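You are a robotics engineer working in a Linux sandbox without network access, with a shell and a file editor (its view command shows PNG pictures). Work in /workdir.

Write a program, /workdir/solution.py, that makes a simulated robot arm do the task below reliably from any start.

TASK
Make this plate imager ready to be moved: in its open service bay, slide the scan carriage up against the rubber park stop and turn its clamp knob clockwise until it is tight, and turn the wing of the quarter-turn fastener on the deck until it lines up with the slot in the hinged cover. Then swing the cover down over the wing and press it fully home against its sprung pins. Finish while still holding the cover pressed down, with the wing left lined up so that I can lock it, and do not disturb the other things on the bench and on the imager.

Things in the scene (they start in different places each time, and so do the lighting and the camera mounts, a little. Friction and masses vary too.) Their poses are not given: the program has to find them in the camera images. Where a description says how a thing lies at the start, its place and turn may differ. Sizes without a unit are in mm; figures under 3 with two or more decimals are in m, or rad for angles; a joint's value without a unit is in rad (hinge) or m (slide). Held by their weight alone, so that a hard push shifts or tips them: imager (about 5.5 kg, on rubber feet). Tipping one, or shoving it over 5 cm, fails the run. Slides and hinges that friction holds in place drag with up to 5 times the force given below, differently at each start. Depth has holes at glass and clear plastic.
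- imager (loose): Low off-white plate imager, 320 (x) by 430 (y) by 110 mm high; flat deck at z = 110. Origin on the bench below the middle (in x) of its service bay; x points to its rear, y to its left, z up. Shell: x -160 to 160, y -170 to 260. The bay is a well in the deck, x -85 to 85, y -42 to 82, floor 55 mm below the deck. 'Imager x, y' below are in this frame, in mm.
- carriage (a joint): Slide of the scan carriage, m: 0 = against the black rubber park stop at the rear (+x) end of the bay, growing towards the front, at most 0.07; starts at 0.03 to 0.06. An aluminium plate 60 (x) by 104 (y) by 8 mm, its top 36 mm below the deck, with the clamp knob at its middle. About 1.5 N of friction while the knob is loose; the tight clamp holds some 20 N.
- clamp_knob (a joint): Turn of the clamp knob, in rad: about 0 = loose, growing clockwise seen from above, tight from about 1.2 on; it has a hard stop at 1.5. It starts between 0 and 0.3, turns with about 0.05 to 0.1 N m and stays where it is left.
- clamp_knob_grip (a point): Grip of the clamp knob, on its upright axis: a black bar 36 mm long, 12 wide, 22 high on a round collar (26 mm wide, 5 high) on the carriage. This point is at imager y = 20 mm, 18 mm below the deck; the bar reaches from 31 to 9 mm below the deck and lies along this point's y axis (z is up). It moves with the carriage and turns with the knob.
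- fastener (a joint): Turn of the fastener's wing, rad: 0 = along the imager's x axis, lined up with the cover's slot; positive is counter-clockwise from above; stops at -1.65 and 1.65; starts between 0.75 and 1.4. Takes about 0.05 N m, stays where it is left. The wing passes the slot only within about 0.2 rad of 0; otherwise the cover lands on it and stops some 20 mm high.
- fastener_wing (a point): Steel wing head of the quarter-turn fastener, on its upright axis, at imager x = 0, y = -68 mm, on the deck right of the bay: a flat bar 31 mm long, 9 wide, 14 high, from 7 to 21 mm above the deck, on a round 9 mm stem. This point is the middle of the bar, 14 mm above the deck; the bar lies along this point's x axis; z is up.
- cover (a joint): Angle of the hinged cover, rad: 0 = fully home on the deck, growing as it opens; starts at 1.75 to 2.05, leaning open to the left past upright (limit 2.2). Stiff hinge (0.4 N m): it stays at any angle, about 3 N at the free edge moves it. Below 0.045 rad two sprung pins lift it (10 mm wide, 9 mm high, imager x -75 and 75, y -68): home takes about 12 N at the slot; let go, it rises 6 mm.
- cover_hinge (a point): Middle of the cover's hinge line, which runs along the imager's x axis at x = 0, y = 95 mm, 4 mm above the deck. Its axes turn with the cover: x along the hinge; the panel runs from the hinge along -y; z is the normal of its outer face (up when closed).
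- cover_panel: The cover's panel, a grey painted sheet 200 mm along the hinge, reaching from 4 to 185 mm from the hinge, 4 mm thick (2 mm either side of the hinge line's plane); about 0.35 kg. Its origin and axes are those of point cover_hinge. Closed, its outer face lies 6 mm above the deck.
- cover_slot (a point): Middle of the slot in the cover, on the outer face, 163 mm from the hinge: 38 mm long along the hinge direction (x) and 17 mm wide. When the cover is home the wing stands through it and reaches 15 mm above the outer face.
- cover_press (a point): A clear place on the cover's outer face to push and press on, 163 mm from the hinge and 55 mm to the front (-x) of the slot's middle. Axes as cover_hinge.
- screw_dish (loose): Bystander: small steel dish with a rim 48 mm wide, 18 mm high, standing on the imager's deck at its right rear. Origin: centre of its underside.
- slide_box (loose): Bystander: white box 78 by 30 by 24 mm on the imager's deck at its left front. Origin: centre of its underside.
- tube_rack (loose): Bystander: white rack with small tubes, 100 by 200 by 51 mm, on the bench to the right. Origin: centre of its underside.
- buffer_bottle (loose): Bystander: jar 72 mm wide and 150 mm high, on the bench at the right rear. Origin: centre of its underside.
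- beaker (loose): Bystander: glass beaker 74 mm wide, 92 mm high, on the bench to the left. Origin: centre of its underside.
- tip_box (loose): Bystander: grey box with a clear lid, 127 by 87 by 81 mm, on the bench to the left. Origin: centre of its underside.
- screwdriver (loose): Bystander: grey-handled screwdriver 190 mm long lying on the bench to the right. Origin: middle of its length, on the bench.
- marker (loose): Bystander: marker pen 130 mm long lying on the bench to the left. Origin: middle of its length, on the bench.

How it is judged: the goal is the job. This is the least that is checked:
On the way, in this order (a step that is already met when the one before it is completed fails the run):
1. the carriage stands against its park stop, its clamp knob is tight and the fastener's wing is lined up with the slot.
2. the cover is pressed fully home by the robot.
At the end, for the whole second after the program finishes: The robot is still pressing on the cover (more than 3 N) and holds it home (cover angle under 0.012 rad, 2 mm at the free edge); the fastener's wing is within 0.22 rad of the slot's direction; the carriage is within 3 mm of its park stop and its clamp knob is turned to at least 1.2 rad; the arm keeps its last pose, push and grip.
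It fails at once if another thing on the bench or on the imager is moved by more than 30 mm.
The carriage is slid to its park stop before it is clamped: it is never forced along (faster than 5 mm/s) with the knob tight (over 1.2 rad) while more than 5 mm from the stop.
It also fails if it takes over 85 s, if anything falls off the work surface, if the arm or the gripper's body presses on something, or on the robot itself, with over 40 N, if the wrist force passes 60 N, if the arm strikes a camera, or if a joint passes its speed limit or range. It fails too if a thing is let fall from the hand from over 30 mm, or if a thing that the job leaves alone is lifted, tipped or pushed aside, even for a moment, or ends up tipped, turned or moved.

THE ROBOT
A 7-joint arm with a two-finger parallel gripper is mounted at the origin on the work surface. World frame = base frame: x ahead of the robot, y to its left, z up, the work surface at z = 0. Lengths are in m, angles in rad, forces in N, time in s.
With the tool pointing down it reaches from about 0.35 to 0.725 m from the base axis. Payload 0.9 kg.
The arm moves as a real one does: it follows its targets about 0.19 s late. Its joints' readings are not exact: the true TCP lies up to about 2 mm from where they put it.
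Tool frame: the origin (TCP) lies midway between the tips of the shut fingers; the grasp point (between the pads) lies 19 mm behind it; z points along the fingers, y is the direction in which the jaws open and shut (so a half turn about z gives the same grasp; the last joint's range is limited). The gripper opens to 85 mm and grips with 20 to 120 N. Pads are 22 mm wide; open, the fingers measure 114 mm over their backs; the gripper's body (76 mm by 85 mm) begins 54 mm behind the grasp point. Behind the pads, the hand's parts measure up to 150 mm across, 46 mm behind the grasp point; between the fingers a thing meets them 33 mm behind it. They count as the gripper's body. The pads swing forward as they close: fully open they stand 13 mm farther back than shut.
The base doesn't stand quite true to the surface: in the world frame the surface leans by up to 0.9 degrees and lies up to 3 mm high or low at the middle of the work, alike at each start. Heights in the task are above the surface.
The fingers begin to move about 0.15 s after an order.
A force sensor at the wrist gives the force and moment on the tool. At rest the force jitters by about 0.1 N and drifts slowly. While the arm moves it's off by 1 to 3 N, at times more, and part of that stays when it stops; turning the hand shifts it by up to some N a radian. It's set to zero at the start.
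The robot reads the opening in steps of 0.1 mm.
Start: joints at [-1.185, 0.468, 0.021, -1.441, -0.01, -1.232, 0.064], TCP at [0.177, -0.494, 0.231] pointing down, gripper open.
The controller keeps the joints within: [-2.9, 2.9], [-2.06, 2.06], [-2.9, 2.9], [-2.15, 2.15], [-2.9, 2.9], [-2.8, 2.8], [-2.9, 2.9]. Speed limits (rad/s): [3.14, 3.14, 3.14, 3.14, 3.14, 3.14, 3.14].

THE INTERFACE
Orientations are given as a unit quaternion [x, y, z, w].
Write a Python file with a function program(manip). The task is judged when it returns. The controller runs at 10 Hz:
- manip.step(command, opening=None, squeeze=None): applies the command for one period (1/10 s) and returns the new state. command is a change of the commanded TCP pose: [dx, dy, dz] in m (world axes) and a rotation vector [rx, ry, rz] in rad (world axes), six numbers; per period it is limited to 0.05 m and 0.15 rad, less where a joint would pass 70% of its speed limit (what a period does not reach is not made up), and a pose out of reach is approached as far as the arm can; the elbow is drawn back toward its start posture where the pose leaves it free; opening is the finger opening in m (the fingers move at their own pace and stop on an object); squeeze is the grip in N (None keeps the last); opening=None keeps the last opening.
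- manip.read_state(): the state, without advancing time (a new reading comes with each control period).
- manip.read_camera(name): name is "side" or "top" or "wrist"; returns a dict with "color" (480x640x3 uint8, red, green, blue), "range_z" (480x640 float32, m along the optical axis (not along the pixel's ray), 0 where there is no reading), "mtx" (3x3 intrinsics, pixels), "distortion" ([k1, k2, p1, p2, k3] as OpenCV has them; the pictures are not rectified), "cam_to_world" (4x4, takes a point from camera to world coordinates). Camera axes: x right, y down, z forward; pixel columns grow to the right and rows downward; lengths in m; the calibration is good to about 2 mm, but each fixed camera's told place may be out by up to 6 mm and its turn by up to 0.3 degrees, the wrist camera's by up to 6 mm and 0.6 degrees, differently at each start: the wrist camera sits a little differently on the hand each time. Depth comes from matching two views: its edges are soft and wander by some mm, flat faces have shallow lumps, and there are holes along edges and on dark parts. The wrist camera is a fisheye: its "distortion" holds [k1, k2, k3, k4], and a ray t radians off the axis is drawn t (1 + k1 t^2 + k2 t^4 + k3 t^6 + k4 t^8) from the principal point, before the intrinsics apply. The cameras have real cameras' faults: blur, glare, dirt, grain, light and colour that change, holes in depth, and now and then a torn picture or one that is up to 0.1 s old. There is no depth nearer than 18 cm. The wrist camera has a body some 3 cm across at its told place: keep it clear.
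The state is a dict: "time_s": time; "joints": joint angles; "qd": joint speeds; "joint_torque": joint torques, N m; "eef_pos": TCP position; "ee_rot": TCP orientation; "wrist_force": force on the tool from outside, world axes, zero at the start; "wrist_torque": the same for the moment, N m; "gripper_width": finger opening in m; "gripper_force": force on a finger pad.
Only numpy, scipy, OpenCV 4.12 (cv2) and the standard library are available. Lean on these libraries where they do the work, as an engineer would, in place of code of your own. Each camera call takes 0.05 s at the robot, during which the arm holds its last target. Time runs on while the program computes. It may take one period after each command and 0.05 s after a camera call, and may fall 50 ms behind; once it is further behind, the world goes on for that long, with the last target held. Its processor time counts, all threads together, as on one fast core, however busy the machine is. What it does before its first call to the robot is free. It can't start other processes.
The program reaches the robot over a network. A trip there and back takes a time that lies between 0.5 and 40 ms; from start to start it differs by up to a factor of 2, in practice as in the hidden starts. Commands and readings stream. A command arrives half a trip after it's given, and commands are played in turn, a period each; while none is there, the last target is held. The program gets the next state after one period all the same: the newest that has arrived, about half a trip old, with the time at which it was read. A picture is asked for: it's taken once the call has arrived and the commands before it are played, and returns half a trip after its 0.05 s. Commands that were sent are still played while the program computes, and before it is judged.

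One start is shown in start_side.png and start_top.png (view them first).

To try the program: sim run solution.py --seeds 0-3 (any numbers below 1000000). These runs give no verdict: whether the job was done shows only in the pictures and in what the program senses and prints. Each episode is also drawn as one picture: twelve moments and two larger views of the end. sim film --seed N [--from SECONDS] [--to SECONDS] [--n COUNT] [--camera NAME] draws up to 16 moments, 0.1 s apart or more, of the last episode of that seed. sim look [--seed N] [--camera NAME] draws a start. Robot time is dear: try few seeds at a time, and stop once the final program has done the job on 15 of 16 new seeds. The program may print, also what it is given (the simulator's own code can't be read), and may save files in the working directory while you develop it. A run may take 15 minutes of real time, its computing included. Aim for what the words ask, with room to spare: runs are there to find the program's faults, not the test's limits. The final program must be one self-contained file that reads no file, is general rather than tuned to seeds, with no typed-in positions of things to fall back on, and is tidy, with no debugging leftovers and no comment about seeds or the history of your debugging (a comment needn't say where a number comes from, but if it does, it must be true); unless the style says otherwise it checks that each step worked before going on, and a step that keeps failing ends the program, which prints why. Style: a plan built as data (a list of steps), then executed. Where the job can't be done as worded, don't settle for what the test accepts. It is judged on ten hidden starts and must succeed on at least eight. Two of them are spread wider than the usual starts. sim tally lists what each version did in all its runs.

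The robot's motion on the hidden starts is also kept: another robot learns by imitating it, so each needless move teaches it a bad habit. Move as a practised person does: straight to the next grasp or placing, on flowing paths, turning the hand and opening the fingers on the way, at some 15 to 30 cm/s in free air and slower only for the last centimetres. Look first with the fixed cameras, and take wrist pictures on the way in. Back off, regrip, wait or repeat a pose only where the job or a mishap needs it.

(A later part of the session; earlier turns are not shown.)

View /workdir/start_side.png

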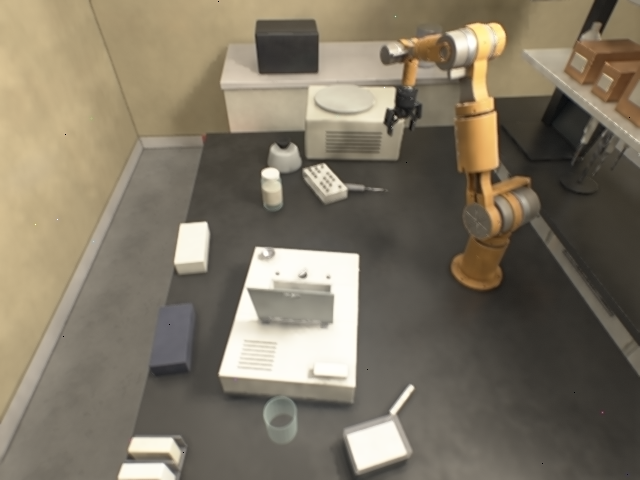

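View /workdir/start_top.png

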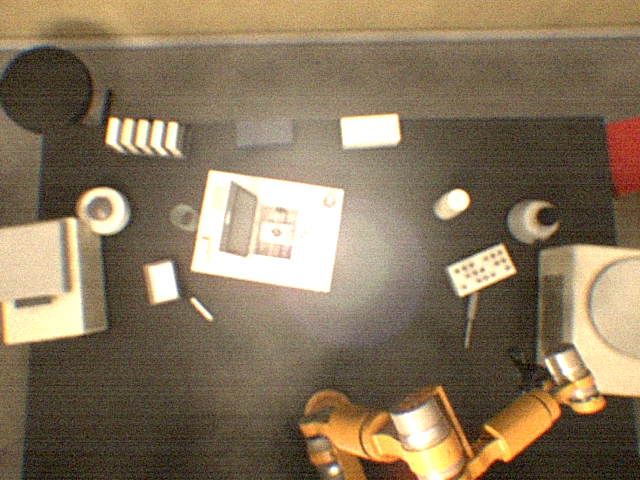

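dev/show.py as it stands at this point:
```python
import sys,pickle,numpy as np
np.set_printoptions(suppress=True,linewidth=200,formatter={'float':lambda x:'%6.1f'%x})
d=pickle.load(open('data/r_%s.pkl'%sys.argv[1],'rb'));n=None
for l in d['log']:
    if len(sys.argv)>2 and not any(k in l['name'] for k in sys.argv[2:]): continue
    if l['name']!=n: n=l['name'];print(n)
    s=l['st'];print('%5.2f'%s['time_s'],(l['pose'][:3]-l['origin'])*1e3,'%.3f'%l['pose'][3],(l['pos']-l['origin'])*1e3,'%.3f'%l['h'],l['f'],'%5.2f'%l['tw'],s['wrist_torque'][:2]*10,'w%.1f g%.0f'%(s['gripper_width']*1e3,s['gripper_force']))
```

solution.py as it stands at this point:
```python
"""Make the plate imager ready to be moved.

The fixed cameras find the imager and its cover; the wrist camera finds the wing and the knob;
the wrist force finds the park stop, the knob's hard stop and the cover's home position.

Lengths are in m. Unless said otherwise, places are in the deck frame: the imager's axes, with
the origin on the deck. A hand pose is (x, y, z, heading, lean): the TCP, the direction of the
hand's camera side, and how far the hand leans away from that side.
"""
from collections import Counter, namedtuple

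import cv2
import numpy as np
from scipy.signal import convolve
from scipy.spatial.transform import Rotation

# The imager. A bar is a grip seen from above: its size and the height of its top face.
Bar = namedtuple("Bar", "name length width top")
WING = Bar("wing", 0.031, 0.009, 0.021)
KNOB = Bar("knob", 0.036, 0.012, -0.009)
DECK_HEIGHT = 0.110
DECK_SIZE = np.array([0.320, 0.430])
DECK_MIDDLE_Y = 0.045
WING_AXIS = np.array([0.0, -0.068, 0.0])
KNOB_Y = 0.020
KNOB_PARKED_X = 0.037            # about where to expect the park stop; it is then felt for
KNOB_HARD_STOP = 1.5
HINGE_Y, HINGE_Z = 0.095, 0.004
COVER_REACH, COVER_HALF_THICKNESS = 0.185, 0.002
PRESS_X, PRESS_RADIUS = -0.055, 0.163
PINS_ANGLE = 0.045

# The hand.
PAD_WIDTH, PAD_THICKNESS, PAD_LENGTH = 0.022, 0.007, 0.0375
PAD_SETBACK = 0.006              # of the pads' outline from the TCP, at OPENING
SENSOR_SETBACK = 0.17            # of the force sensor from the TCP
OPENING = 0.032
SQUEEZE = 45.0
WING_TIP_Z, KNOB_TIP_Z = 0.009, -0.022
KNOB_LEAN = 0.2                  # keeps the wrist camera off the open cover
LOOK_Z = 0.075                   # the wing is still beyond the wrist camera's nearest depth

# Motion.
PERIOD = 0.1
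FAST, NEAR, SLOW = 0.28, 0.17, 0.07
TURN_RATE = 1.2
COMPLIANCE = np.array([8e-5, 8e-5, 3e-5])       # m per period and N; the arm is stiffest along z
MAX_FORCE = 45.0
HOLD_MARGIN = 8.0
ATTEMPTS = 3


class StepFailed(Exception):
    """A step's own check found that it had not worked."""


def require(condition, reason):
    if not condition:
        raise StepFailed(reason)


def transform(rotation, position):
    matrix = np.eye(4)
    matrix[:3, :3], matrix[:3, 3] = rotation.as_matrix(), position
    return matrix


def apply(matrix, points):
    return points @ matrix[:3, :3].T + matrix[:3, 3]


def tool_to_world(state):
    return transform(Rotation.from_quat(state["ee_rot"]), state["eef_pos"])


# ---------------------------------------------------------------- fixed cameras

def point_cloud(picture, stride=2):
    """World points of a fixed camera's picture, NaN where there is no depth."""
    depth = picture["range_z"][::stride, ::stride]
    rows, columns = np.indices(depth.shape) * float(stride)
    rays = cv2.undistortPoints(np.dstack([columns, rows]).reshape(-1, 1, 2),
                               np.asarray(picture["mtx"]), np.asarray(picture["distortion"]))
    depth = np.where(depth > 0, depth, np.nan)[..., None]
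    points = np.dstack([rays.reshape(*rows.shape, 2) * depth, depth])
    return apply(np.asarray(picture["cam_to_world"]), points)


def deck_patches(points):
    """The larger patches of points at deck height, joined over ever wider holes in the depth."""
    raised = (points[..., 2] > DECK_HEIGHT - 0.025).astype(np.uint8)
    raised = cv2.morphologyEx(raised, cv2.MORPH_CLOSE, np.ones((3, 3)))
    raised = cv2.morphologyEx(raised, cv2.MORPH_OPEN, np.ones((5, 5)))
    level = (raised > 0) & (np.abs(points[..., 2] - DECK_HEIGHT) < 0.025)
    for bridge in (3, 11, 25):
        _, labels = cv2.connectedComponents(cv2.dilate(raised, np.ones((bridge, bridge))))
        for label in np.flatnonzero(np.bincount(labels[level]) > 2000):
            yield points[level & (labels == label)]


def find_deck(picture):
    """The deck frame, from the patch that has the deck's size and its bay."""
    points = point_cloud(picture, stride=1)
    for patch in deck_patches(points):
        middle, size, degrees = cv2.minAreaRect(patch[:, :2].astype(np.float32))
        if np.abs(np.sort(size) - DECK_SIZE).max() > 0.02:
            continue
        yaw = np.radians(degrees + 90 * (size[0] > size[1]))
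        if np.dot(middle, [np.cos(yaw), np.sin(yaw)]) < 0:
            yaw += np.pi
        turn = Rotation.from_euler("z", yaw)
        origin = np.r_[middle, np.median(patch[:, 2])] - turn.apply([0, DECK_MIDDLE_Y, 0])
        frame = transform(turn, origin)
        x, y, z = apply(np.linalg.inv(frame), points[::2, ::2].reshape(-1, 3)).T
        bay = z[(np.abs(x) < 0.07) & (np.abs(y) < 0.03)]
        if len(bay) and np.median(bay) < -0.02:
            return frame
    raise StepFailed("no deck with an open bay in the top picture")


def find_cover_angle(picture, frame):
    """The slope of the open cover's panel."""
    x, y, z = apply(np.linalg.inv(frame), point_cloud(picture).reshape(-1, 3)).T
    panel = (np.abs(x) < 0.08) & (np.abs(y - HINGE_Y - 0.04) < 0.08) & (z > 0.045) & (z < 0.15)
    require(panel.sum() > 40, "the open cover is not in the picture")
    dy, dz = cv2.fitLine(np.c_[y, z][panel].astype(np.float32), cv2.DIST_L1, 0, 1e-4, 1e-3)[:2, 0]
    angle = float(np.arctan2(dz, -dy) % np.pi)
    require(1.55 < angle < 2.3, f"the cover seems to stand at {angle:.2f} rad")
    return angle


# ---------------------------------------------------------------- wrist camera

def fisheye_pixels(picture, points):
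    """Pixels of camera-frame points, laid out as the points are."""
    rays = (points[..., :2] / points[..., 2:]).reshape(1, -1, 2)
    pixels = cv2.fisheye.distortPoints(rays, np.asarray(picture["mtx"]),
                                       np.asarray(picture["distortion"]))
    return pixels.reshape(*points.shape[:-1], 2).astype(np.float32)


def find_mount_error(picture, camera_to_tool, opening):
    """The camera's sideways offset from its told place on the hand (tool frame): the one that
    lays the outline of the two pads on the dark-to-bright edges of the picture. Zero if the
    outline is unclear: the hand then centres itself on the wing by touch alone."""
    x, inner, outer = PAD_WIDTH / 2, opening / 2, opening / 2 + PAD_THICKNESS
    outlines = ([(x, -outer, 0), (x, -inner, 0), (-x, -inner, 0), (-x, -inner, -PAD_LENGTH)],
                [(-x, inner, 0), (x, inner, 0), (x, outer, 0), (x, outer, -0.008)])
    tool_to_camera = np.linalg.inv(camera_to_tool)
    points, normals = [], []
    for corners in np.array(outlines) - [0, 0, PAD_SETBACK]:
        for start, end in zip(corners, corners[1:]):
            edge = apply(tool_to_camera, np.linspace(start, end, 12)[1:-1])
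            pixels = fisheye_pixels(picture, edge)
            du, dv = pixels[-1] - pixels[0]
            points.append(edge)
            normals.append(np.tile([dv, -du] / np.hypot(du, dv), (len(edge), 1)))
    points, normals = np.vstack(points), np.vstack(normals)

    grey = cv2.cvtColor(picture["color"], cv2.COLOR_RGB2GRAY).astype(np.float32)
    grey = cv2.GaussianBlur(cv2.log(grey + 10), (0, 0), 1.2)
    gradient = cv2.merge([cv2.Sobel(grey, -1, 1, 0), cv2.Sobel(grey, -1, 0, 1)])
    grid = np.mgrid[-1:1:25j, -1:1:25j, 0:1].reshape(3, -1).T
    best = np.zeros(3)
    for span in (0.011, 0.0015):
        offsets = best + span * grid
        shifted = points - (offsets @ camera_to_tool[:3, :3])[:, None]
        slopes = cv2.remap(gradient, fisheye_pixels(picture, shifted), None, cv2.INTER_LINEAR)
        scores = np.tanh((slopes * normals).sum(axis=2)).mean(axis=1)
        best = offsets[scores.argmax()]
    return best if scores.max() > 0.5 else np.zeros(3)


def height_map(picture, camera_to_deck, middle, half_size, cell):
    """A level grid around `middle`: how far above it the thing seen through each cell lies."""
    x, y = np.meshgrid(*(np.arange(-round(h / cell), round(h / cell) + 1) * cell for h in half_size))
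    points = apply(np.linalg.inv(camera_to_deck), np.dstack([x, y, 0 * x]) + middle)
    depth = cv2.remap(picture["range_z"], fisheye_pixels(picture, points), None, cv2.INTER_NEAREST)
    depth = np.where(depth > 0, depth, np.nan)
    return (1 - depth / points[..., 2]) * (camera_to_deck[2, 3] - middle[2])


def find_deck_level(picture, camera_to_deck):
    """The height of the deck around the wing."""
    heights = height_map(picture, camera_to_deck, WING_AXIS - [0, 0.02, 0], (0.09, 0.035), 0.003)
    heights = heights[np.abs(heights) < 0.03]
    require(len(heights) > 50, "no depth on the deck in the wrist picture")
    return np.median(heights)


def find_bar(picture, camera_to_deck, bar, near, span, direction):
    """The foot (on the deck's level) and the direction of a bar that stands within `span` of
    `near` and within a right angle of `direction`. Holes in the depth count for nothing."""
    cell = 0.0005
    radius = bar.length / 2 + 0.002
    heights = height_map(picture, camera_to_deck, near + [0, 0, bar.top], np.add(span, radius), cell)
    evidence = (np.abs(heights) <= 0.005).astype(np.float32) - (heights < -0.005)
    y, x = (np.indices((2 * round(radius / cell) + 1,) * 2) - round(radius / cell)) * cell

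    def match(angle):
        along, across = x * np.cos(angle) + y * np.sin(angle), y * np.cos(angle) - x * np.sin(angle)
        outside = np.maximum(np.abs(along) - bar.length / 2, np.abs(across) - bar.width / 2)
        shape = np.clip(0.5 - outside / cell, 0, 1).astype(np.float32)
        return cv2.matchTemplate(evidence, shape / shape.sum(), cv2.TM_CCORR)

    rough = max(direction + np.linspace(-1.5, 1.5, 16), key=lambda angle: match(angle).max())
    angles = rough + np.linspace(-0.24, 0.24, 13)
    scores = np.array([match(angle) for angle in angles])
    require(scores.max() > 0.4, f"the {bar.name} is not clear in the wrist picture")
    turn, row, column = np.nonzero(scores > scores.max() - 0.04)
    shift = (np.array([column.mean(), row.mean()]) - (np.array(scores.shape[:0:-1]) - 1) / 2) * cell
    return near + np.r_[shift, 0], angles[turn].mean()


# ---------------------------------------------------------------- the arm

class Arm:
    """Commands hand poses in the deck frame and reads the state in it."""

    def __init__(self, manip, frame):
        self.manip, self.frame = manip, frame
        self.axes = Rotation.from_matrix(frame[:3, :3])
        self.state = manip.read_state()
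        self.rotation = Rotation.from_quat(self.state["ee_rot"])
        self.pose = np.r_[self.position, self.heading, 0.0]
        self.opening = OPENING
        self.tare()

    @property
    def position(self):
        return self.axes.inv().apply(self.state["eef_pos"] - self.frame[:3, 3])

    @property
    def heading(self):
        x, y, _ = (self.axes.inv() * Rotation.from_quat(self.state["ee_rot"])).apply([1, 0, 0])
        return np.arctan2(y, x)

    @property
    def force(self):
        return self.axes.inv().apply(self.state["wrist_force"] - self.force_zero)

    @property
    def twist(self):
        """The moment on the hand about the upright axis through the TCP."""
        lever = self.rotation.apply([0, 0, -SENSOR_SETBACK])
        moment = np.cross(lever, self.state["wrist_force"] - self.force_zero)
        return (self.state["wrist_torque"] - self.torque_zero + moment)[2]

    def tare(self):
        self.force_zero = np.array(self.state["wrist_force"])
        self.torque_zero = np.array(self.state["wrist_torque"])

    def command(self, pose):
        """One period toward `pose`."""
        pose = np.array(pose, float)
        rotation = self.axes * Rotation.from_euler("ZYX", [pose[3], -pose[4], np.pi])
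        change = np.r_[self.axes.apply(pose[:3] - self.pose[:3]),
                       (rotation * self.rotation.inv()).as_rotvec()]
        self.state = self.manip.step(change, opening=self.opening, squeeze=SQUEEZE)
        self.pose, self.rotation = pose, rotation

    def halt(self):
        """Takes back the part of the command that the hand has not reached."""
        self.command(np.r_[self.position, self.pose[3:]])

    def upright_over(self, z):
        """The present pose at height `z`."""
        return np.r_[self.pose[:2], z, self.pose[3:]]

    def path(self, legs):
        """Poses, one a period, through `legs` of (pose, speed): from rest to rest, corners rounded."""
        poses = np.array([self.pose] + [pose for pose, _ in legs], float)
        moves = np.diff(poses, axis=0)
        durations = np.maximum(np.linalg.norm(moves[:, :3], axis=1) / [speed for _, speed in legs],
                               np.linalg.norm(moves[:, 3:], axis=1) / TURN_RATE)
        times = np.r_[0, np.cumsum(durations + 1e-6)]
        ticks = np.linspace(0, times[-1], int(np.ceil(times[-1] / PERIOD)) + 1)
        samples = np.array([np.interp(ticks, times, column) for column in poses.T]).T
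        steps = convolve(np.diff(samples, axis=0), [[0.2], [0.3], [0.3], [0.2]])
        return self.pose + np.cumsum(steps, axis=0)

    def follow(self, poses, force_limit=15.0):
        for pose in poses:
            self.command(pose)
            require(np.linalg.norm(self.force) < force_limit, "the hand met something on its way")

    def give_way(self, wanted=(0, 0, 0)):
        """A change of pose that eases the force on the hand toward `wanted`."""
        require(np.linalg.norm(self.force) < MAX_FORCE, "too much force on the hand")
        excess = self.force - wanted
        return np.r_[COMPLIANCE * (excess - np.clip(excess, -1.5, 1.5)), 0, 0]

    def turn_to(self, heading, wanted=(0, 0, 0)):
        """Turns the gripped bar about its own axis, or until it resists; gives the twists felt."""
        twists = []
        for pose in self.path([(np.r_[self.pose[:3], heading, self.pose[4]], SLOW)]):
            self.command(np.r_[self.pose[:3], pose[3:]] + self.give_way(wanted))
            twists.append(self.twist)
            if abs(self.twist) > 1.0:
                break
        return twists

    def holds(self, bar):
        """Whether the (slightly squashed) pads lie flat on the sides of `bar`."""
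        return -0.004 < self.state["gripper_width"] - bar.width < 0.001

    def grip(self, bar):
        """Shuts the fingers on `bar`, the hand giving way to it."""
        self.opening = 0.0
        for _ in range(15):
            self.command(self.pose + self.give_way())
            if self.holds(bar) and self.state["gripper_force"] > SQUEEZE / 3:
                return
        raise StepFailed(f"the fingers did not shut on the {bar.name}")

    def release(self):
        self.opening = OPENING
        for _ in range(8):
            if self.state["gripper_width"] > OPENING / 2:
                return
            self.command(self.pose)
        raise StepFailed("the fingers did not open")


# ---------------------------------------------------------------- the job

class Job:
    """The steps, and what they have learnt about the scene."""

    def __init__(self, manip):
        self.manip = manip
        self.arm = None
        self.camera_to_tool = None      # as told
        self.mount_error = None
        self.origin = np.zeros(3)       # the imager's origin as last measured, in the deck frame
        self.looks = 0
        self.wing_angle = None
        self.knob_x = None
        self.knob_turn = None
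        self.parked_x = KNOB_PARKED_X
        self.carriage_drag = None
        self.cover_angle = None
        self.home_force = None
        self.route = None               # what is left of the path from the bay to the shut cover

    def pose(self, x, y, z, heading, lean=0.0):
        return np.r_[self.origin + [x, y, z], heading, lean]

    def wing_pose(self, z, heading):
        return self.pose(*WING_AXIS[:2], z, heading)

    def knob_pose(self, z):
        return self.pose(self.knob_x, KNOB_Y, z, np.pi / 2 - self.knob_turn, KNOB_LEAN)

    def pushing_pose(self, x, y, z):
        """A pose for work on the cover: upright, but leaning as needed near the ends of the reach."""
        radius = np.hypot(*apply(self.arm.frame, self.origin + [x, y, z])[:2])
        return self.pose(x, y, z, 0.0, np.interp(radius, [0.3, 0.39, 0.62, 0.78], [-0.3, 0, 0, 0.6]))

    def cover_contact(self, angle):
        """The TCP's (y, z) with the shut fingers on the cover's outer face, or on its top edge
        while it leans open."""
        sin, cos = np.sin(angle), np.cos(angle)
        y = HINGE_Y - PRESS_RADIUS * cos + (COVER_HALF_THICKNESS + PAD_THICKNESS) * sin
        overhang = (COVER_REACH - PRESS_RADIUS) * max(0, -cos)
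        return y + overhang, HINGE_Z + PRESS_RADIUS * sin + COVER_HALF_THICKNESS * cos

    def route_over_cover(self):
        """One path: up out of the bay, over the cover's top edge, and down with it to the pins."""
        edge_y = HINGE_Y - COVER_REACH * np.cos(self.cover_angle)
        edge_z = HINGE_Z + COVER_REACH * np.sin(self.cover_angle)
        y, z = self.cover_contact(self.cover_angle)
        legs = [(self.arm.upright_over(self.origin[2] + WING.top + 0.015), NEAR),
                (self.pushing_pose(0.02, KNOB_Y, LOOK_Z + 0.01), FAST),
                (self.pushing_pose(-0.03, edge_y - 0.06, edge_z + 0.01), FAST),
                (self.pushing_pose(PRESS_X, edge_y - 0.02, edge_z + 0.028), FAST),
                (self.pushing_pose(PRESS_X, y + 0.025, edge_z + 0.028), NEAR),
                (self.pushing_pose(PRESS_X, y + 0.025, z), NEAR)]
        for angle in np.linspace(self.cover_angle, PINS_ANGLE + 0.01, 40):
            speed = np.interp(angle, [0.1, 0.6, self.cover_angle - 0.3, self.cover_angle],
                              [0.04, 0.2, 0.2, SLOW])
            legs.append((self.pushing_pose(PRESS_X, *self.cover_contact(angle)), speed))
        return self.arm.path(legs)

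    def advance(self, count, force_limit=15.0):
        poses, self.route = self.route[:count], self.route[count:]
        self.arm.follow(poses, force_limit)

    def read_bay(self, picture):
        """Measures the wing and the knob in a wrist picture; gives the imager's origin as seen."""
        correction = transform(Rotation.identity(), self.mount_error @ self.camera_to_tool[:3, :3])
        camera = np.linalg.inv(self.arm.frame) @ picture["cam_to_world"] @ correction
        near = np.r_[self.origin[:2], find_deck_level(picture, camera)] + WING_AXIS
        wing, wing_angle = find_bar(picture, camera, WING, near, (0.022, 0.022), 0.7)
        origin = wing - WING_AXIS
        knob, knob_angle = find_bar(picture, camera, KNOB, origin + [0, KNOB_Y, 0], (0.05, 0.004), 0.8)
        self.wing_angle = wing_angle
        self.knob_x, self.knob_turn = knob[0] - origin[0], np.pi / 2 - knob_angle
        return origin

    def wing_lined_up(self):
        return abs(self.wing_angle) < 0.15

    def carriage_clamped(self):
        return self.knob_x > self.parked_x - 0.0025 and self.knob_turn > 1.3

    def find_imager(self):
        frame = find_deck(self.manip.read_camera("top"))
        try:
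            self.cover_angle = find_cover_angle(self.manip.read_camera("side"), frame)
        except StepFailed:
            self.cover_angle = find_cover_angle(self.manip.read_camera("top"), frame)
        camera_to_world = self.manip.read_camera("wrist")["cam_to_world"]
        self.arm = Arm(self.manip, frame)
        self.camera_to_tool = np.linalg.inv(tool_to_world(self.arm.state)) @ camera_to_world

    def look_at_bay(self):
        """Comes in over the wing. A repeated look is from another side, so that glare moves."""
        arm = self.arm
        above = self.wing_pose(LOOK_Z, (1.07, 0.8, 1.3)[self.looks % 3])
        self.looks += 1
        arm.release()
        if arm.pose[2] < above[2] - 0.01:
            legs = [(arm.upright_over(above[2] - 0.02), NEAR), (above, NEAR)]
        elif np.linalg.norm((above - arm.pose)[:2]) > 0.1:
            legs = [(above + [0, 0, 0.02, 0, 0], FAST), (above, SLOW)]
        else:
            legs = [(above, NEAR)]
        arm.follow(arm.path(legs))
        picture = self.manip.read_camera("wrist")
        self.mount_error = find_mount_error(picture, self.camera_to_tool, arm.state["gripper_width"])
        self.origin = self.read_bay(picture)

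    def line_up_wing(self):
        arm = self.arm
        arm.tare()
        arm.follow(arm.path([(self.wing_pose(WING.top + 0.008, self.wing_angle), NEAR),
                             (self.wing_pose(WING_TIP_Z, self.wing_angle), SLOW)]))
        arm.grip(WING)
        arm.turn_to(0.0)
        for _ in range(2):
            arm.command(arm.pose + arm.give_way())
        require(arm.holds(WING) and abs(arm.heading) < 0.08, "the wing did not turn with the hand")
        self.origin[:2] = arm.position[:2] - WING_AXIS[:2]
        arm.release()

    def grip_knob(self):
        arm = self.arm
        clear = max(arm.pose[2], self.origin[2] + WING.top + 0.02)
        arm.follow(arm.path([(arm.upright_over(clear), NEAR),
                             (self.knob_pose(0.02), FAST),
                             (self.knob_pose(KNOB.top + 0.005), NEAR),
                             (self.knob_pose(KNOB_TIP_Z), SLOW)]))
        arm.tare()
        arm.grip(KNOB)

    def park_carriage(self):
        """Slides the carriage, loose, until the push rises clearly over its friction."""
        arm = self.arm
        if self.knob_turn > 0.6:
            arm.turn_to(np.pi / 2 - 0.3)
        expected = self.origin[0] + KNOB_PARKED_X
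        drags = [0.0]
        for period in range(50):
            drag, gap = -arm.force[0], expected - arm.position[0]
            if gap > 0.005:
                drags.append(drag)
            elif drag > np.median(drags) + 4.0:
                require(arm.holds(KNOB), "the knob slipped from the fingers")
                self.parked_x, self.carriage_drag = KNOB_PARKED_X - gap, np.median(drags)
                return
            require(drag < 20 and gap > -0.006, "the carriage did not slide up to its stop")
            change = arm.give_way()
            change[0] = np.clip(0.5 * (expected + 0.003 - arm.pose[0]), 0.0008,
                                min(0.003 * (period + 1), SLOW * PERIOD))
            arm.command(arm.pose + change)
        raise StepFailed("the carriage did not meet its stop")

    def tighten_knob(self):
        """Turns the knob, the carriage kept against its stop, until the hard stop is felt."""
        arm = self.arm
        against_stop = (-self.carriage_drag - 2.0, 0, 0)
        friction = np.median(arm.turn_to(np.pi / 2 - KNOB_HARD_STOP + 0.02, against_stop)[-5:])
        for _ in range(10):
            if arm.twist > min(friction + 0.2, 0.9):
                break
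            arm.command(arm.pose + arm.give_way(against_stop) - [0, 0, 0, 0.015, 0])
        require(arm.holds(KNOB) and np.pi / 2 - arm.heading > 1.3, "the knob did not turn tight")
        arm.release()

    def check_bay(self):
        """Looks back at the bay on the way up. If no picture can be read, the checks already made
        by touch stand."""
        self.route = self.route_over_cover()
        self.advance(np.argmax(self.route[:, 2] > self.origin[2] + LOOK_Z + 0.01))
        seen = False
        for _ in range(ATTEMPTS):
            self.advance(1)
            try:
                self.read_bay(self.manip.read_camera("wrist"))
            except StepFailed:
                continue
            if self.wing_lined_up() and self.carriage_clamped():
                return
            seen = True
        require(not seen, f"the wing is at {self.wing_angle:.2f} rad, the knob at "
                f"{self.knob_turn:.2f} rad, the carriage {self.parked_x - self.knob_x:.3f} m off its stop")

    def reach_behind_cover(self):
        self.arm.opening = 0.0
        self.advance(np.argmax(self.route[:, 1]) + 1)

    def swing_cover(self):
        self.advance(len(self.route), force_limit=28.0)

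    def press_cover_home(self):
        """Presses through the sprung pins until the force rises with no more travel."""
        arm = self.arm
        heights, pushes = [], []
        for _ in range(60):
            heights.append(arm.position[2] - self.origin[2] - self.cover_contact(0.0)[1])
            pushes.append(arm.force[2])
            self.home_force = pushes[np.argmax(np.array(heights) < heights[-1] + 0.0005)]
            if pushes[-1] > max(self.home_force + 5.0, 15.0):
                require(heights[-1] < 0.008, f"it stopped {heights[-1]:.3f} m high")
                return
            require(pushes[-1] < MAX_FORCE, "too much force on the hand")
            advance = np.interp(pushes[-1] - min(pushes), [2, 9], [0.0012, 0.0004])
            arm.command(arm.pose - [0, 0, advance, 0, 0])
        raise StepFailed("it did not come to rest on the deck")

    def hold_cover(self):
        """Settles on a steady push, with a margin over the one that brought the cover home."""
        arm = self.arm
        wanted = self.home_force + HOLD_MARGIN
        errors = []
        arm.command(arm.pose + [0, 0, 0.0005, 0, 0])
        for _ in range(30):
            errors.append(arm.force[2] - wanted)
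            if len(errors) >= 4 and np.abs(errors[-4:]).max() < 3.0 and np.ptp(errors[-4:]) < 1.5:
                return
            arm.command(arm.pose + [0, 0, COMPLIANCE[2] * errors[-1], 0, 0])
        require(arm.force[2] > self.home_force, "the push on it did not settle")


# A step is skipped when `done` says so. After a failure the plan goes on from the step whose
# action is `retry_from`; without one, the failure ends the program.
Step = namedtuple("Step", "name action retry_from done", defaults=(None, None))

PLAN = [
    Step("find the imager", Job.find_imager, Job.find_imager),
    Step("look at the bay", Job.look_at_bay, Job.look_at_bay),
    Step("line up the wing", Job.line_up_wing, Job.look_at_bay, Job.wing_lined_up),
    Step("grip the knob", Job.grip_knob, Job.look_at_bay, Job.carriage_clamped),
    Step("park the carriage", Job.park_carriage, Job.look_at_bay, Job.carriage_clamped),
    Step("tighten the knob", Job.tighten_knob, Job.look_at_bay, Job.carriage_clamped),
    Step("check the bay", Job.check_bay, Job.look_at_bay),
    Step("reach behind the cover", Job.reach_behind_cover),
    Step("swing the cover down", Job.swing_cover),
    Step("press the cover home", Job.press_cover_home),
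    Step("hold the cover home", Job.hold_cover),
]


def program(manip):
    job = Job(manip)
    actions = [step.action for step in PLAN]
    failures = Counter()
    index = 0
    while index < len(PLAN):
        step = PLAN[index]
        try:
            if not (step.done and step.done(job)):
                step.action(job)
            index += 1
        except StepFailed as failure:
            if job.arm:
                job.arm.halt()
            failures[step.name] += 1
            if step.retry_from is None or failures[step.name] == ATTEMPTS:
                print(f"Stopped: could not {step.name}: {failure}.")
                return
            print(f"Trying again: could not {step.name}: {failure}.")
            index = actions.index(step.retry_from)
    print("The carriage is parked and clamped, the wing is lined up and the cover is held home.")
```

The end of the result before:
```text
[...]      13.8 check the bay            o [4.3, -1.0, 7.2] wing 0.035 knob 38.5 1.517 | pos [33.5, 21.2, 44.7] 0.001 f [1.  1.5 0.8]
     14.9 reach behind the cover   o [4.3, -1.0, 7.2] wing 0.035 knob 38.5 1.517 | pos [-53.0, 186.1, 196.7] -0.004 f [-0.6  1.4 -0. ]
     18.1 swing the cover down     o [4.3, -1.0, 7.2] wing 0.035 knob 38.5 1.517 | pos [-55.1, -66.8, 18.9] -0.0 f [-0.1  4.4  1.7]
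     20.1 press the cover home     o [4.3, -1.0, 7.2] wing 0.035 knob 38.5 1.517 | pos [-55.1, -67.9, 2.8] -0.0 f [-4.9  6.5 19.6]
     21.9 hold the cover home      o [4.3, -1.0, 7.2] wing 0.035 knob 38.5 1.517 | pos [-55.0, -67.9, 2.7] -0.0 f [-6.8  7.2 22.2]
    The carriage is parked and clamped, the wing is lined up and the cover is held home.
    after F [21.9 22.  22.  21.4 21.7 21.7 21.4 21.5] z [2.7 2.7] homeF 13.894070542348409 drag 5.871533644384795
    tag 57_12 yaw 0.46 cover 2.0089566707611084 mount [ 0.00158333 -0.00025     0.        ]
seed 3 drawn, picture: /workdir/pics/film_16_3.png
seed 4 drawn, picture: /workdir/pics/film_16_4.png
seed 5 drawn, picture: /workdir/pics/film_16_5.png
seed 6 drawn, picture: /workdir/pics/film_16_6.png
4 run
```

```bash
cd /workdir; python3 dev/show.py 52_2 park tight press hold| cut -c1-110; python3 - <<'E'
import pickle,glob,numpy as np,cv2
ims=[]
for f in sorted(glob.glob('data/r_*')):
    d=pickle.load(open(f,'rb'));pk={}
    for l in d['log']: pk[l['name'][:7]]=max(pk.get(l['name'][:7],0),round(float(np.linalg.norm(l['f']))))
    print(f,pk)
    w=[p for n,nm,p,s in d['pics'] if n=='wrist' and nm[:4] in('look','chec')]
    if len(w)>1:
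        p=w[0];z=p['range_z'];c=cv2.applyColorMap(np.clip((z-.17)/.12*255,0,255).astype(np.uint8),cv2.COLORMAP_TURBO);c[z==0]=0
        ims.append(np.vstack([cv2.resize(x,None,fx=.5,fy=.5) for x in(p['color'][...,::-1],c,w[1]['color'][...,::-1])]))
cv2.imwrite('pics/v.png',np.hstack(ims))
E
```

View /workdir/pics/v.png

```text
park the carriage
 8.82 [   9.5   20.0  -21.8] 1.462 [   6.2   19.9  -21.1] 1.462 [   0.3   -0.3    6.3] -0.07 [  -0.8   -1.1] w
 8.92 [  15.5   20.0  -21.7] 1.462 [   6.3   19.9  -21.2] 1.462 [  -4.4   -0.4   10.1] -0.03 [   0.0    7.4] w
 9.02 [  22.5   20.0  -21.4] 1.462 [   7.7   19.9  -21.2] 1.461 [  -7.2   -0.2   10.9] -0.07 [   0.3   11.1] w
 9.12 [  29.5   20.0  -21.1] 1.462 [  12.5   19.9  -21.2] 1.461 [  -6.6    0.4   10.5] -0.07 [   0.2   10.4] w
 9.22 [  34.7   20.0  -20.8] 1.462 [  18.5   20.0  -21.2] 1.462 [  -6.6   -0.7    8.4] -0.04 [  -1.3   10.3] w
 9.32 [  37.4   20.0  -20.6] 1.462 [  24.6   20.0  -21.2] 1.462 [  -6.1   -0.9    8.2] -0.03 [  -2.5   10.2] w
 9.42 [  38.7   20.0  -20.4] 1.462 [  29.6   20.0  -21.2] 1.462 [  -5.9   -0.2    6.9] -0.04 [  -1.7    9.9] w
 9.52 [  39.5   20.0  -20.3] 1.462 [  32.7   20.0  -21.2] 1.462 [  -6.1   -0.8    6.0] -0.03 [  -1.7    9.9] w
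 9.62 [  40.3   20.0  -20.1] 1.462 [  34.5   20.0  -21.2] 1.461 [  -6.1   -0.5    5.7] -0.02 [  -1.6    9.8] w
 9.72 [  41.1   20.0  -20.0] 1.462 [  35.6   20.0  -21.2] 1.461 [  -5.7   -0.0    4.4] -0.01 [  -1.8    9.6] w
 9.82 [  41.9   20.0  -19.9] 1.462 [  36.4   20.0  -21.2] 1.461 [  -6.2   -0.1    3.7] -0.04 [  -1.9    9.5] w
 9.92 [  42.7   20.0  -19.9] 1.462 [  37.2   20.0  -21.2] 1.461 [  -6.1   -0.0    3.3] -0.02 [  -2.2    9.5] w
10.02 [  43.5   20.0  -19.8] 1.462 [  37.9   20.0  -21.2] 1.461 [  -6.0   -0.3    2.9] -0.01 [  -2.4    9.3] w
10.12 [  44.3   20.0  -19.8] 1.462 [  38.3   20.0  -21.2] 1.461 [  -7.4   -0.3    4.1] -0.00 [  -2.1   12.2] w
10.22 [  45.1   20.0  -19.7] 1.462 [  38.3   20.0  -21.2] 1.461 [  -9.3   -0.6    5.5] -0.01 [  -2.0   15.5] w
10.32 [  45.9   20.0  -19.6] 1.462 [  38.3   20.0  -21.2] 1.461 [ -11.3   -0.6    6.6] -0.01 [  -1.7   18.7] w
tighten the knob
10.42 [  45.7   20.0  -19.4] 1.439 [  38.4   20.0  -21.2] 1.460 [ -12.8   -0.5    7.9]  0.01 [  -1.5   21.8] w
10.52 [  45.5   20.0  -19.2] 1.382 [  38.4   20.0  -21.2] 1.456 [ -12.9   -0.2    7.3]  0.08 [  -1.6   20.5] w
10.62 [  45.2   20.0  -19.1] 1.290 [  38.5   20.0  -21.3] 1.430 [ -15.1   -0.6   10.9]  0.14 [  -1.3   25.2] w
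10.72 [  44.7   20.0  -18.8] 1.176 [  38.6   20.0  -21.4] 1.376 [ -18.5   -0.9   18.7]  0.17 [   0.9   31.4] w
10.82 [  44.0   20.0  -18.3] 1.062 [  38.6   20.0  -21.4] 1.295 [ -17.8   -0.2   17.3]  0.14 [   1.0   29.5] w
10.92 [  43.3   20.0  -17.8] 0.948 [  38.5   20.0  -21.3] 1.195 [ -16.7   -0.5   15.1]  0.11 [   0.1   25.9] w
11.02 [  42.8   20.0  -17.4] 0.833 [  38.5   19.9  -21.3] 1.087 [ -14.3   -0.7   11.4]  0.13 [  -0.9   21.5] w
11.12 [  42.4   20.0  -17.1] 0.719 [  38.5   19.9  -21.2] 0.975 [ -10.9   -0.7    7.2]  0.11 [  -1.8   17.3] w
11.22 [  42.2   20.0  -16.9] 0.605 [  38.4   19.9  -21.2] 0.862 [  -9.1   -0.8    3.2]  0.11 [  -2.5   13.5] w
11.32 [  42.2   20.0  -16.9] 0.491 [  38.4   19.9  -21.1] 0.748 [  -7.6    0.2    1.1]  0.06 [  -2.8   11.1] w
11.42 [  42.2   20.0  -16.9] 0.376 [  38.4   19.9  -21.1] 0.634 [  -6.1    0.2   -3.7]  0.02 [  -3.5    9.0] w
11.52 [  42.3   20.0  -16.9] 0.262 [  38.3   19.9  -20.9] 0.520 [  -0.3   -0.8  -19.1]  0.01 [  -7.7    2.6] w
11.62 [  42.8   20.0  -17.4] 0.171 [  38.3   19.9  -20.9] 0.406 [   0.3   -0.6  -17.9]  0.02 [  -6.6    2.6] w
11.72 [  43.3   20.0  -17.9] 0.114 [  38.3   19.9  -20.9] 0.299 [  -2.0   -1.7  -15.9]  0.06 [  -5.9    4.4] w
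11.82 [  43.7   20.0  -18.4] 0.091 [  38.3   19.9  -21.0] 0.212 [  -3.3   -1.0  -10.6]  0.07 [  -4.0    5.0] w
11.92 [  43.9   20.0  -18.6] 0.076 [  38.3   20.0  -21.1] 0.150 [  -3.6   -1.6   -6.4]  0.07 [  -4.4    5.8] w
12.02 [  44.1   20.0  -18.8] 0.061 [  38.4   20.0  -21.1] 0.110 [  -5.4   -1.7   -3.4]  0.07 [  -5.6    8.3] w
12.12 [  44.2   20.0  -18.8] 0.046 [  38.4   19.9  -21.1] 0.084 [  -6.7   -1.2   -1.7]  0.08 [  -5.4   11.1] w
12.22 [  44.2   20.0  -18.8] 0.031 [  38.4   20.0  -21.1] 0.066 [  -8.6   -0.7   -0.9]  0.09 [  -4.6   14.0] w
12.32 [  44.2   20.0  -18.8] 0.016 [  38.4   19.9  -21.1] 0.051 [ -11.0   -0.3   -1.8]  0.41 [  -4.1   17.1] w
12.42 [  44.2   20.0  -18.8] 0.016 [  38.4   19.9  -21.1] 0.037 [ -10.8    0.1   -1.6]  0.67 [  -2.5   18.4] w
12.52 [  44.2   20.0  -18.8] 0.016 [  38.4   19.8  -21.2] 0.026 [ -10.5    3.7   -3.2]  0.67 [   4.7   18.1] w
12.62 [  44.2   20.0  -18.8] 0.016 [  42.0   19.3  -20.4] 0.018 [  -0.7    0.5    0.6] -0.04 [  -0.5    1.4] w
press the cover home
17.51 [ -55.0  -67.3   13.8] 0.000 [ -54.4  -66.8   17.5] -0.001 [   1.5    4.3    3.9] -0.02 [   6.8   -3.6] 
17.61 [ -55.0  -67.3   12.6] 0.000 [ -54.4  -66.9   16.1] -0.001 [   0.8    4.5    6.5] -0.03 [   6.5   -3.1] 
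17.71 [ -55.0  -67.3   11.4] 0.000 [ -54.3  -66.9   15.1] 0.000 [   0.3    4.8    7.5] -0.02 [   6.9   -1.7] w
17.81 [ -55.0  -67.3   10.4] 0.000 [ -54.3  -67.0   14.1] 0.000 [  -0.3    4.9    8.8] -0.02 [   7.0   -1.1] w
17.91 [ -55.0  -67.3    9.5] 0.000 [ -54.3  -67.0   13.1] 0.000 [  -0.2    4.7   10.3] -0.04 [   7.0   -0.7] w
18.01 [ -55.0  -67.3    8.8] 0.000 [ -54.3  -67.1   12.2] 0.000 [  -0.4    5.1   11.5] -0.04 [   7.2    0.1] w
18.11 [ -55.0  -67.3    8.3] 0.000 [ -54.3  -67.1   11.4] 0.000 [  -0.5    5.0   12.4] -0.04 [   7.2    0.9] w
18.21 [ -55.0  -67.3    7.8] 0.000 [ -54.3  -67.1   10.8] 0.000 [  -1.5    4.9   13.4] -0.01 [   7.6    1.7] w
18.31 [ -55.0  -67.3    7.4] 0.000 [ -54.3  -67.1   10.3] 0.000 [  -1.7    5.5   14.3] -0.02 [   7.8    2.1] w
18.41 [ -55.0  -67.3    7.0] 0.000 [ -54.3  -67.2    9.9] 0.000 [  -1.8    5.3   15.0] -0.02 [   8.1    2.4] w
18.51 [ -55.0  -67.3    6.6] 0.000 [ -54.3  -67.2    9.5] 0.000 [  -1.9    5.0   15.3] -0.02 [   8.1    2.9] w
18.61 [ -55.0  -67.3    6.2] 0.000 [ -54.3  -67.2    9.2] 0.000 [  -2.1    5.4   16.0] -0.02 [   8.3    3.0] w
18.71 [ -55.0  -67.3    5.8] 0.000 [ -54.3  -67.2    9.0] 0.000 [  -3.4    6.2   20.9] -0.02 [   9.5    5.5] w
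hold the cover home
18.81 [ -55.0  -67.3    6.3] 0.000 [ -54.3  -67.2    9.0] 0.000 [  -4.3    6.6   24.9] -0.03 [  10.2    7.6] w
18.91 [ -55.0  -67.3    6.4] 0.000 [ -54.3  -67.2    8.9] 0.000 [  -5.9    7.2   28.4] -0.03 [  11.1   10.3] w
19.01 [ -55.0  -67.3    6.5] 0.000 [ -54.3  -67.2    8.9] 0.000 [  -7.3    7.6   31.5] -0.03 [  12.1   13.0] w
19.11 [ -55.0  -67.3    6.8] 0.000 [ -54.2  -67.2    8.8] 0.000 [  -8.2    8.0   34.6] -0.02 [  12.9   15.5] w
19.21 [ -55.0  -67.3    7.1] 0.000 [ -54.2  -67.3    8.8] 0.000 [  -9.7    8.8   37.2] -0.02 [  13.6   17.9] w
19.31 [ -55.0  -67.3    7.5] 0.000 [ -54.2  -67.3    8.8] 0.000 [  -9.2    8.7   38.5] -0.03 [  13.8   17.1] w
19.41 [ -55.0  -67.3    8.0] 0.000 [ -54.2  -67.2    8.8] 0.000 [  -8.8    8.1   34.4] -0.03 [  12.9   16.0] w
19.51 [ -55.0  -67.3    8.3] 0.000 [ -54.2  -67.2    8.8] 0.000 [  -7.9    7.8   31.5] -0.02 [  12.1   14.2] w
19.61 [ -55.0  -67.3    8.6] 0.000 [ -54.3  -67.2    8.9] 0.000 [  -6.8    7.3   28.7] -0.04 [  11.6   12.1] w
19.71 [ -55.0  -67.3    8.7] 0.000 [ -54.3  -67.2    8.9] 0.000 [  -5.8    7.1   26.5] -0.03 [  11.2   11.0] w
19.81 [ -55.0  -67.3    8.8] 0.000 [ -54.3  -67.2    8.9] 0.000 [  -5.4    6.9   25.3] -0.03 [  10.8    9.8] w
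19.91 [ -55.0  -67.3    8.9] 0.000 [ -54.3  -67.2    8.9] 0.000 [  -5.0    6.7   24.1] -0.03 [  10.6    9.2] w
20.01 [ -55.0  -67.3    8.9] 0.000 [ -54.3  -67.2    9.0] 0.000 [  -5.3    6.3   23.3] -0.03 [  10.4    8.7] w
20.11 [ -55.0  -67.3    8.9] 0.000 [ -54.3  -67.2    9.0] 0.000 [  -5.0    6.3   23.0] -0.03 [  10.3    8.4] w
20.21 [ -55.0  -67.3    8.9] 0.000 [ -54.3  -67.2    9.0] 0.000 [  -4.7    6.5   22.8] -0.03 [  10.2    8.3] w
data/r_46_-14.pkl {'look at': 2, 'line up': 8, 'grip th': 8, 'park th': 11, 'tighten': 24, 'check t': 2, 'reach b': 2, 'swing t': 10, 'press t': 37}
data/r_52_2.pkl {'look at': 3, 'line up': 6, 'grip th': 8, 'park th': 13, 'tighten': 26, 'check t': 2, 'reach b': 3, 'swing t': 11, 'press t': 22, 'hold th': 41, 'after': 24}
data/r_53_-2.pkl {'look at': 4, 'line up': 6, 'grip th': 13, 'park th': 13, 'tighten': 28, 'reach b': 3, 'swing t': 13, 'press t': 57}
data/r_54_-7.pkl {'look at': 3, 'line up': 6, 'grip th': 7, 'park th': 13, 'tighten': 26, 'check t': 2, 'reach b': 3, 'swing t': 9, 'press t': 23, 'hold th': 37, 'after': 23}
data/r_57_12.pkl {'look at': 3, 'line up': 7, 'grip th': 13, 'park th': 13, 'tighten': 24, 'check t': 2, 'reach b': 3, 'swing t': 19, 'press t': 21, 'hold th': 35, 'after': 24}
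data/r_59_2.pkl {'look at': 3, 'line up': 5, 'grip th': 10, 'park th': 13, 'tighten': 26, 'check t': 2, 'reach b': 3, 'swing t': 12, 'press t': 23, 'hold th': 36, 'after': 25}
data/r_62_6.pkl {'look at': 4, 'line up': 7, 'grip th': 7, 'park th': 13, 'tighten': 26, 'check t': 2, 'reach b': 2, 'swing t': 12, 'press t': 30}
```

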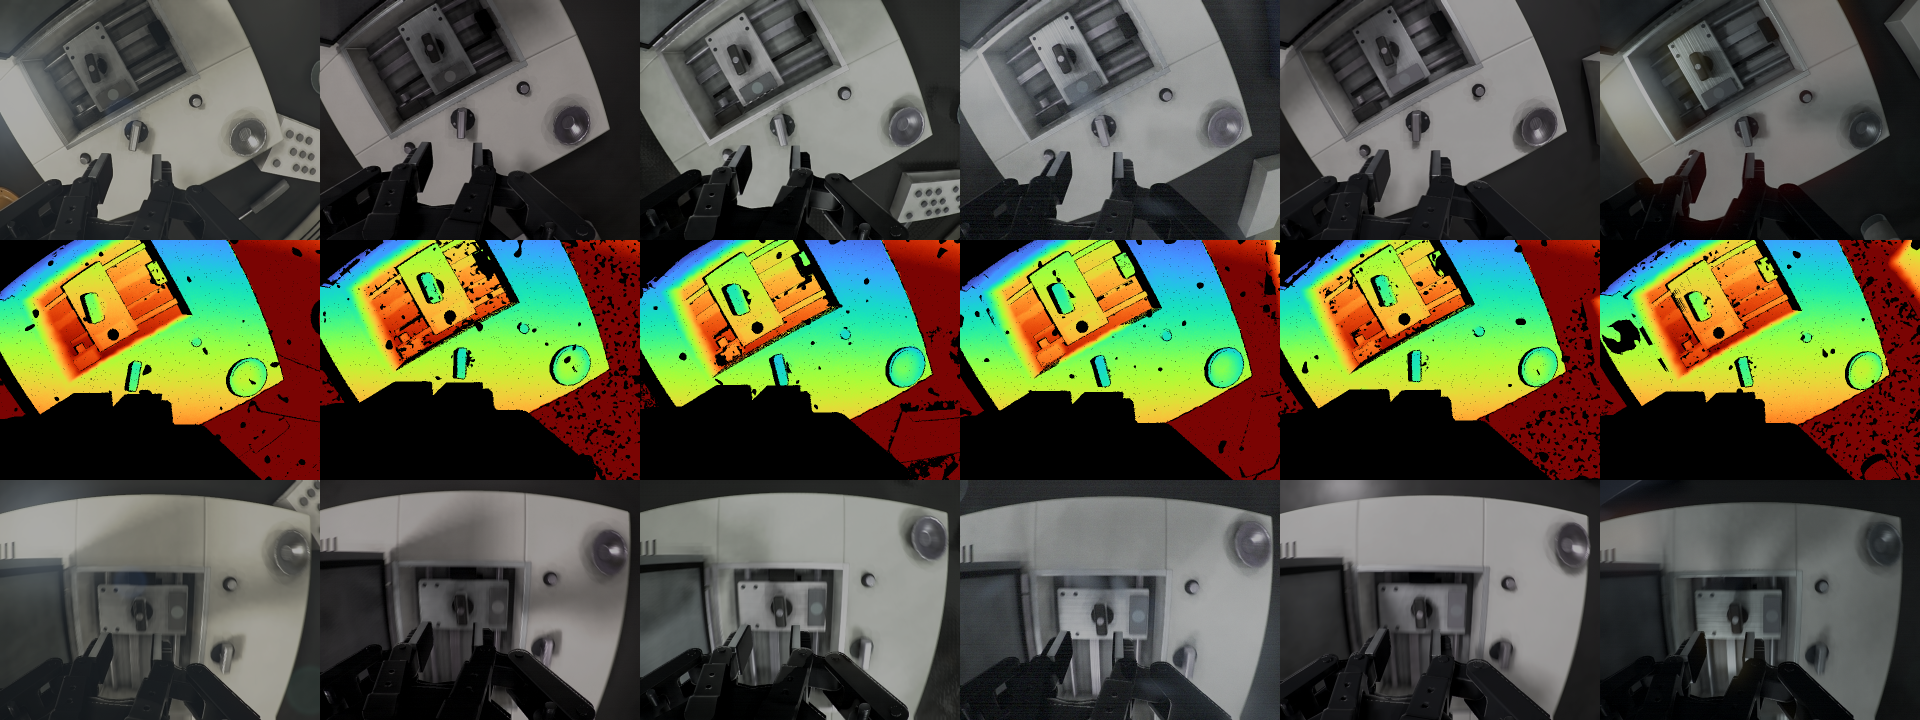

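```bash
cd /workdir; python3 - <<'E'
s=open('solution.py').read()
def rep(a,b):
    global s
    assert s.count(a)==1,a
    s=s.replace(a,b)
rep('''def find_mount_error(picture, camera_to_tool, opening):
    """The camera's sideways offset from its told place on the hand (tool frame): the one that
    lays the outline of the two pads on the dark-to-bright edges of the picture. Zero if the
    outline is unclear: the hand then centres itself on the wing by touch alone."""''',
'''def find_mount_error(picture, camera_to_tool, opening, error_z):
    """The camera's offset from its told place on the hand (tool frame), given its part along z:
    the one that lays the outline of the two pads on the dark-to-bright edges of the picture.
    If the outline is unclear, x and y stay zero and the hand centres itself by touch alone."""''')
rep("    best = np.zeros(3)\n","    best = unshifted = np.array([0, 0, error_z])\n")
rep("scores.max() > 0.5 else np.zeros(3)","scores.max() > 0.5 else unshifted")
rep('''        self.mount_error = find_mount_error(picture, self.camera_to_tool, arm.state["gripper_width"])
        self.origin = self.read_bay(picture)
''','''        seen_level = find_deck_level(picture, np.linalg.inv(arm.frame) @ picture["cam_to_world"])
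        self.mount_error = find_mount_error(picture, self.camera_to_tool,
                                            arm.state["gripper_width"], seen_level)
        self.origin[:2] = self.read_bay(picture)[:2]
''')
rep('''        frame = find_deck(self.manip.read_camera("top"))
''','''        frame = find_deck(self.manip.read_camera("top"))
        frame[2, 3] = DECK_HEIGHT       # better known than any of the cameras can measure it
''')
rep("        above = self.wing_pose(LOOK_Z, (1.07, 0.8, 1.3)[self.looks % 3])\n",
"""        heading = (1.07, 0.8, 1.3)[self.looks % 3]
        above = self.wing_pose(LOOK_Z, heading)
        above[:2] -= 0.012 * np.array([np.cos(heading), np.sin(heading)])
""")
rep('''"""Comes in over the wing. A repeated look is from another side, so that glare moves."""''','''"""Comes in to just short of the wing, so that the fingers do not hide it. A repeated
        look is from another side, so that glare moves."""''')
rep("        arm.command(arm.pose + [0, 0, 0.0005, 0, 0])\n","        arm.command(arm.upright_over(max(arm.pose[2], arm.position[2] - 0.001)))\n")
open('solution.py','w').write(s)
E
cat > dev/off2.py <<'E'
import sys,glob,pickle,time;sys.path.insert(0,'.')
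import numpy as np
src=open('solution.py').read().replace("    return best if scores","    SC.append(scores.max())\n    return best if scores").replace("    require(scores.max() > 0.4","    SC.append(scores.max())\n    require(scores.max() > 0.4")
SC=[];exec(src)
for PAD_SETBACK in map(float,sys.argv[1:]):
  E=[]
  for f in sorted(glob.glob('data/r_*')):
    d=pickle.load(open(f,'rb'));F=d['frame'].copy();F[2,3]=.11;SC.clear()
    j=Job(None);j.arm=type('A',(),dict(frame=F));j.camera_to_tool=d['c2t']
    p,s=[(p,s) for n,nm,p,s in d['pics'] if nm.startswith('look')][0]
    lv=find_deck_level(p,np.linalg.inv(F)@p['cam_to_world'])
    j.mount_error=find_mount_error(p,j.camera_to_tool,s['gripper_width'],lv)
    o=j.read_bay(p);e=(o-d['log'][-1]['origin'])[:2]*1e3;h=1.07
    e=[e@[np.cos(h),np.sin(h)],e@[np.sin(h),-np.cos(h)]];E.append(e)
    for n,nm,p,s in d['pics']:
        if nm.startswith('check'):
            try:j.read_bay(p)
            except StepFailed as x: print(x)
    print(f,(j.mount_error*1e3).round(1),'err',np.round(e,1),'scores',np.round(SC,2),'homez %.1f'%(d['log'][-1]['st']['eef_pos'][2]*1e3-116))
  print(PAD_SETBACK,np.mean(E,0).round(2),np.std(E,0).round(2))
E
python3 dev/off2.py .006 .004
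```

```text
data/r_46_-14.pkl [3.  0.5 0.5] err [0.  0.8] scores [0.68 0.87 0.82 0.93 0.74] homez 2.0
data/r_52_2.pkl [-5.   0.  -1.7] err [1.1 0.7] scores [0.71 0.86 0.79 0.8  0.74] homez 1.3
data/r_53_-2.pkl [ 2.1 -0.8  3.6] err [-1.1 -2.6] scores [0.5  0.85 0.69] homez 1.0
data/r_54_-7.pkl [-1.7  1.6 -3.5] err [-0.7 -0.8] scores [0.52 0.9  0.84 0.91 0.74] homez 1.6
data/r_57_12.pkl [-0.3 -0.4  3.9] err [-0.7 -2.4] scores [0.63 0.9  0.83 0.94 0.72] homez 0.6
data/r_59_2.pkl [-0.9  1.3  2.6] err [-0.5 -0.9] scores [0.68 0.86 0.85 0.94 0.87] homez 1.1
data/r_62_6.pkl [1.3 5.2 0.7] err [-0.2 -0.6] scores [0.52 0.87 0.83 0.91 0.72] homez 0.7
0.006 [-0.3  -0.82] [0.66 1.23]
data/r_46_-14.pkl [4.  0.7 0.5] err [1.  0.9] scores [0.72 0.87 0.82 0.94 0.75] homez 2.0
data/r_52_2.pkl [-4.2 -0.3 -1.7] err [1.7 0.4] scores [0.78 0.86 0.78 0.81 0.73] homez 1.3
data/r_53_-2.pkl [ 2.9 -0.9  3.6] err [-0.5 -2.7] scores [0.6  0.85 0.69] homez 1.0
data/r_54_-7.pkl [-0.9  1.8 -3.5] err [ 0.2 -0.5] scores [0.58 0.9  0.84 0.9  0.72] homez 1.6
data/r_57_12.pkl [ 0.7 -0.5  3.9] err [ 0.2 -2.6] scores [0.75 0.89 0.83 0.94 0.72] homez 0.6
data/r_59_2.pkl [-0.3  1.3  2.6] err [ 0.3 -0.9] scores [0.75 0.85 0.84 0.94 0.87] homez 1.1
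data/r_62_6.pkl [2.2 5.1 0.7] err [ 0.9 -0.7] scores [0.63 0.87 0.83 0.91 0.72] homez 0.7
0.004 [ 0.54 -0.87] [0.69 1.28]
```

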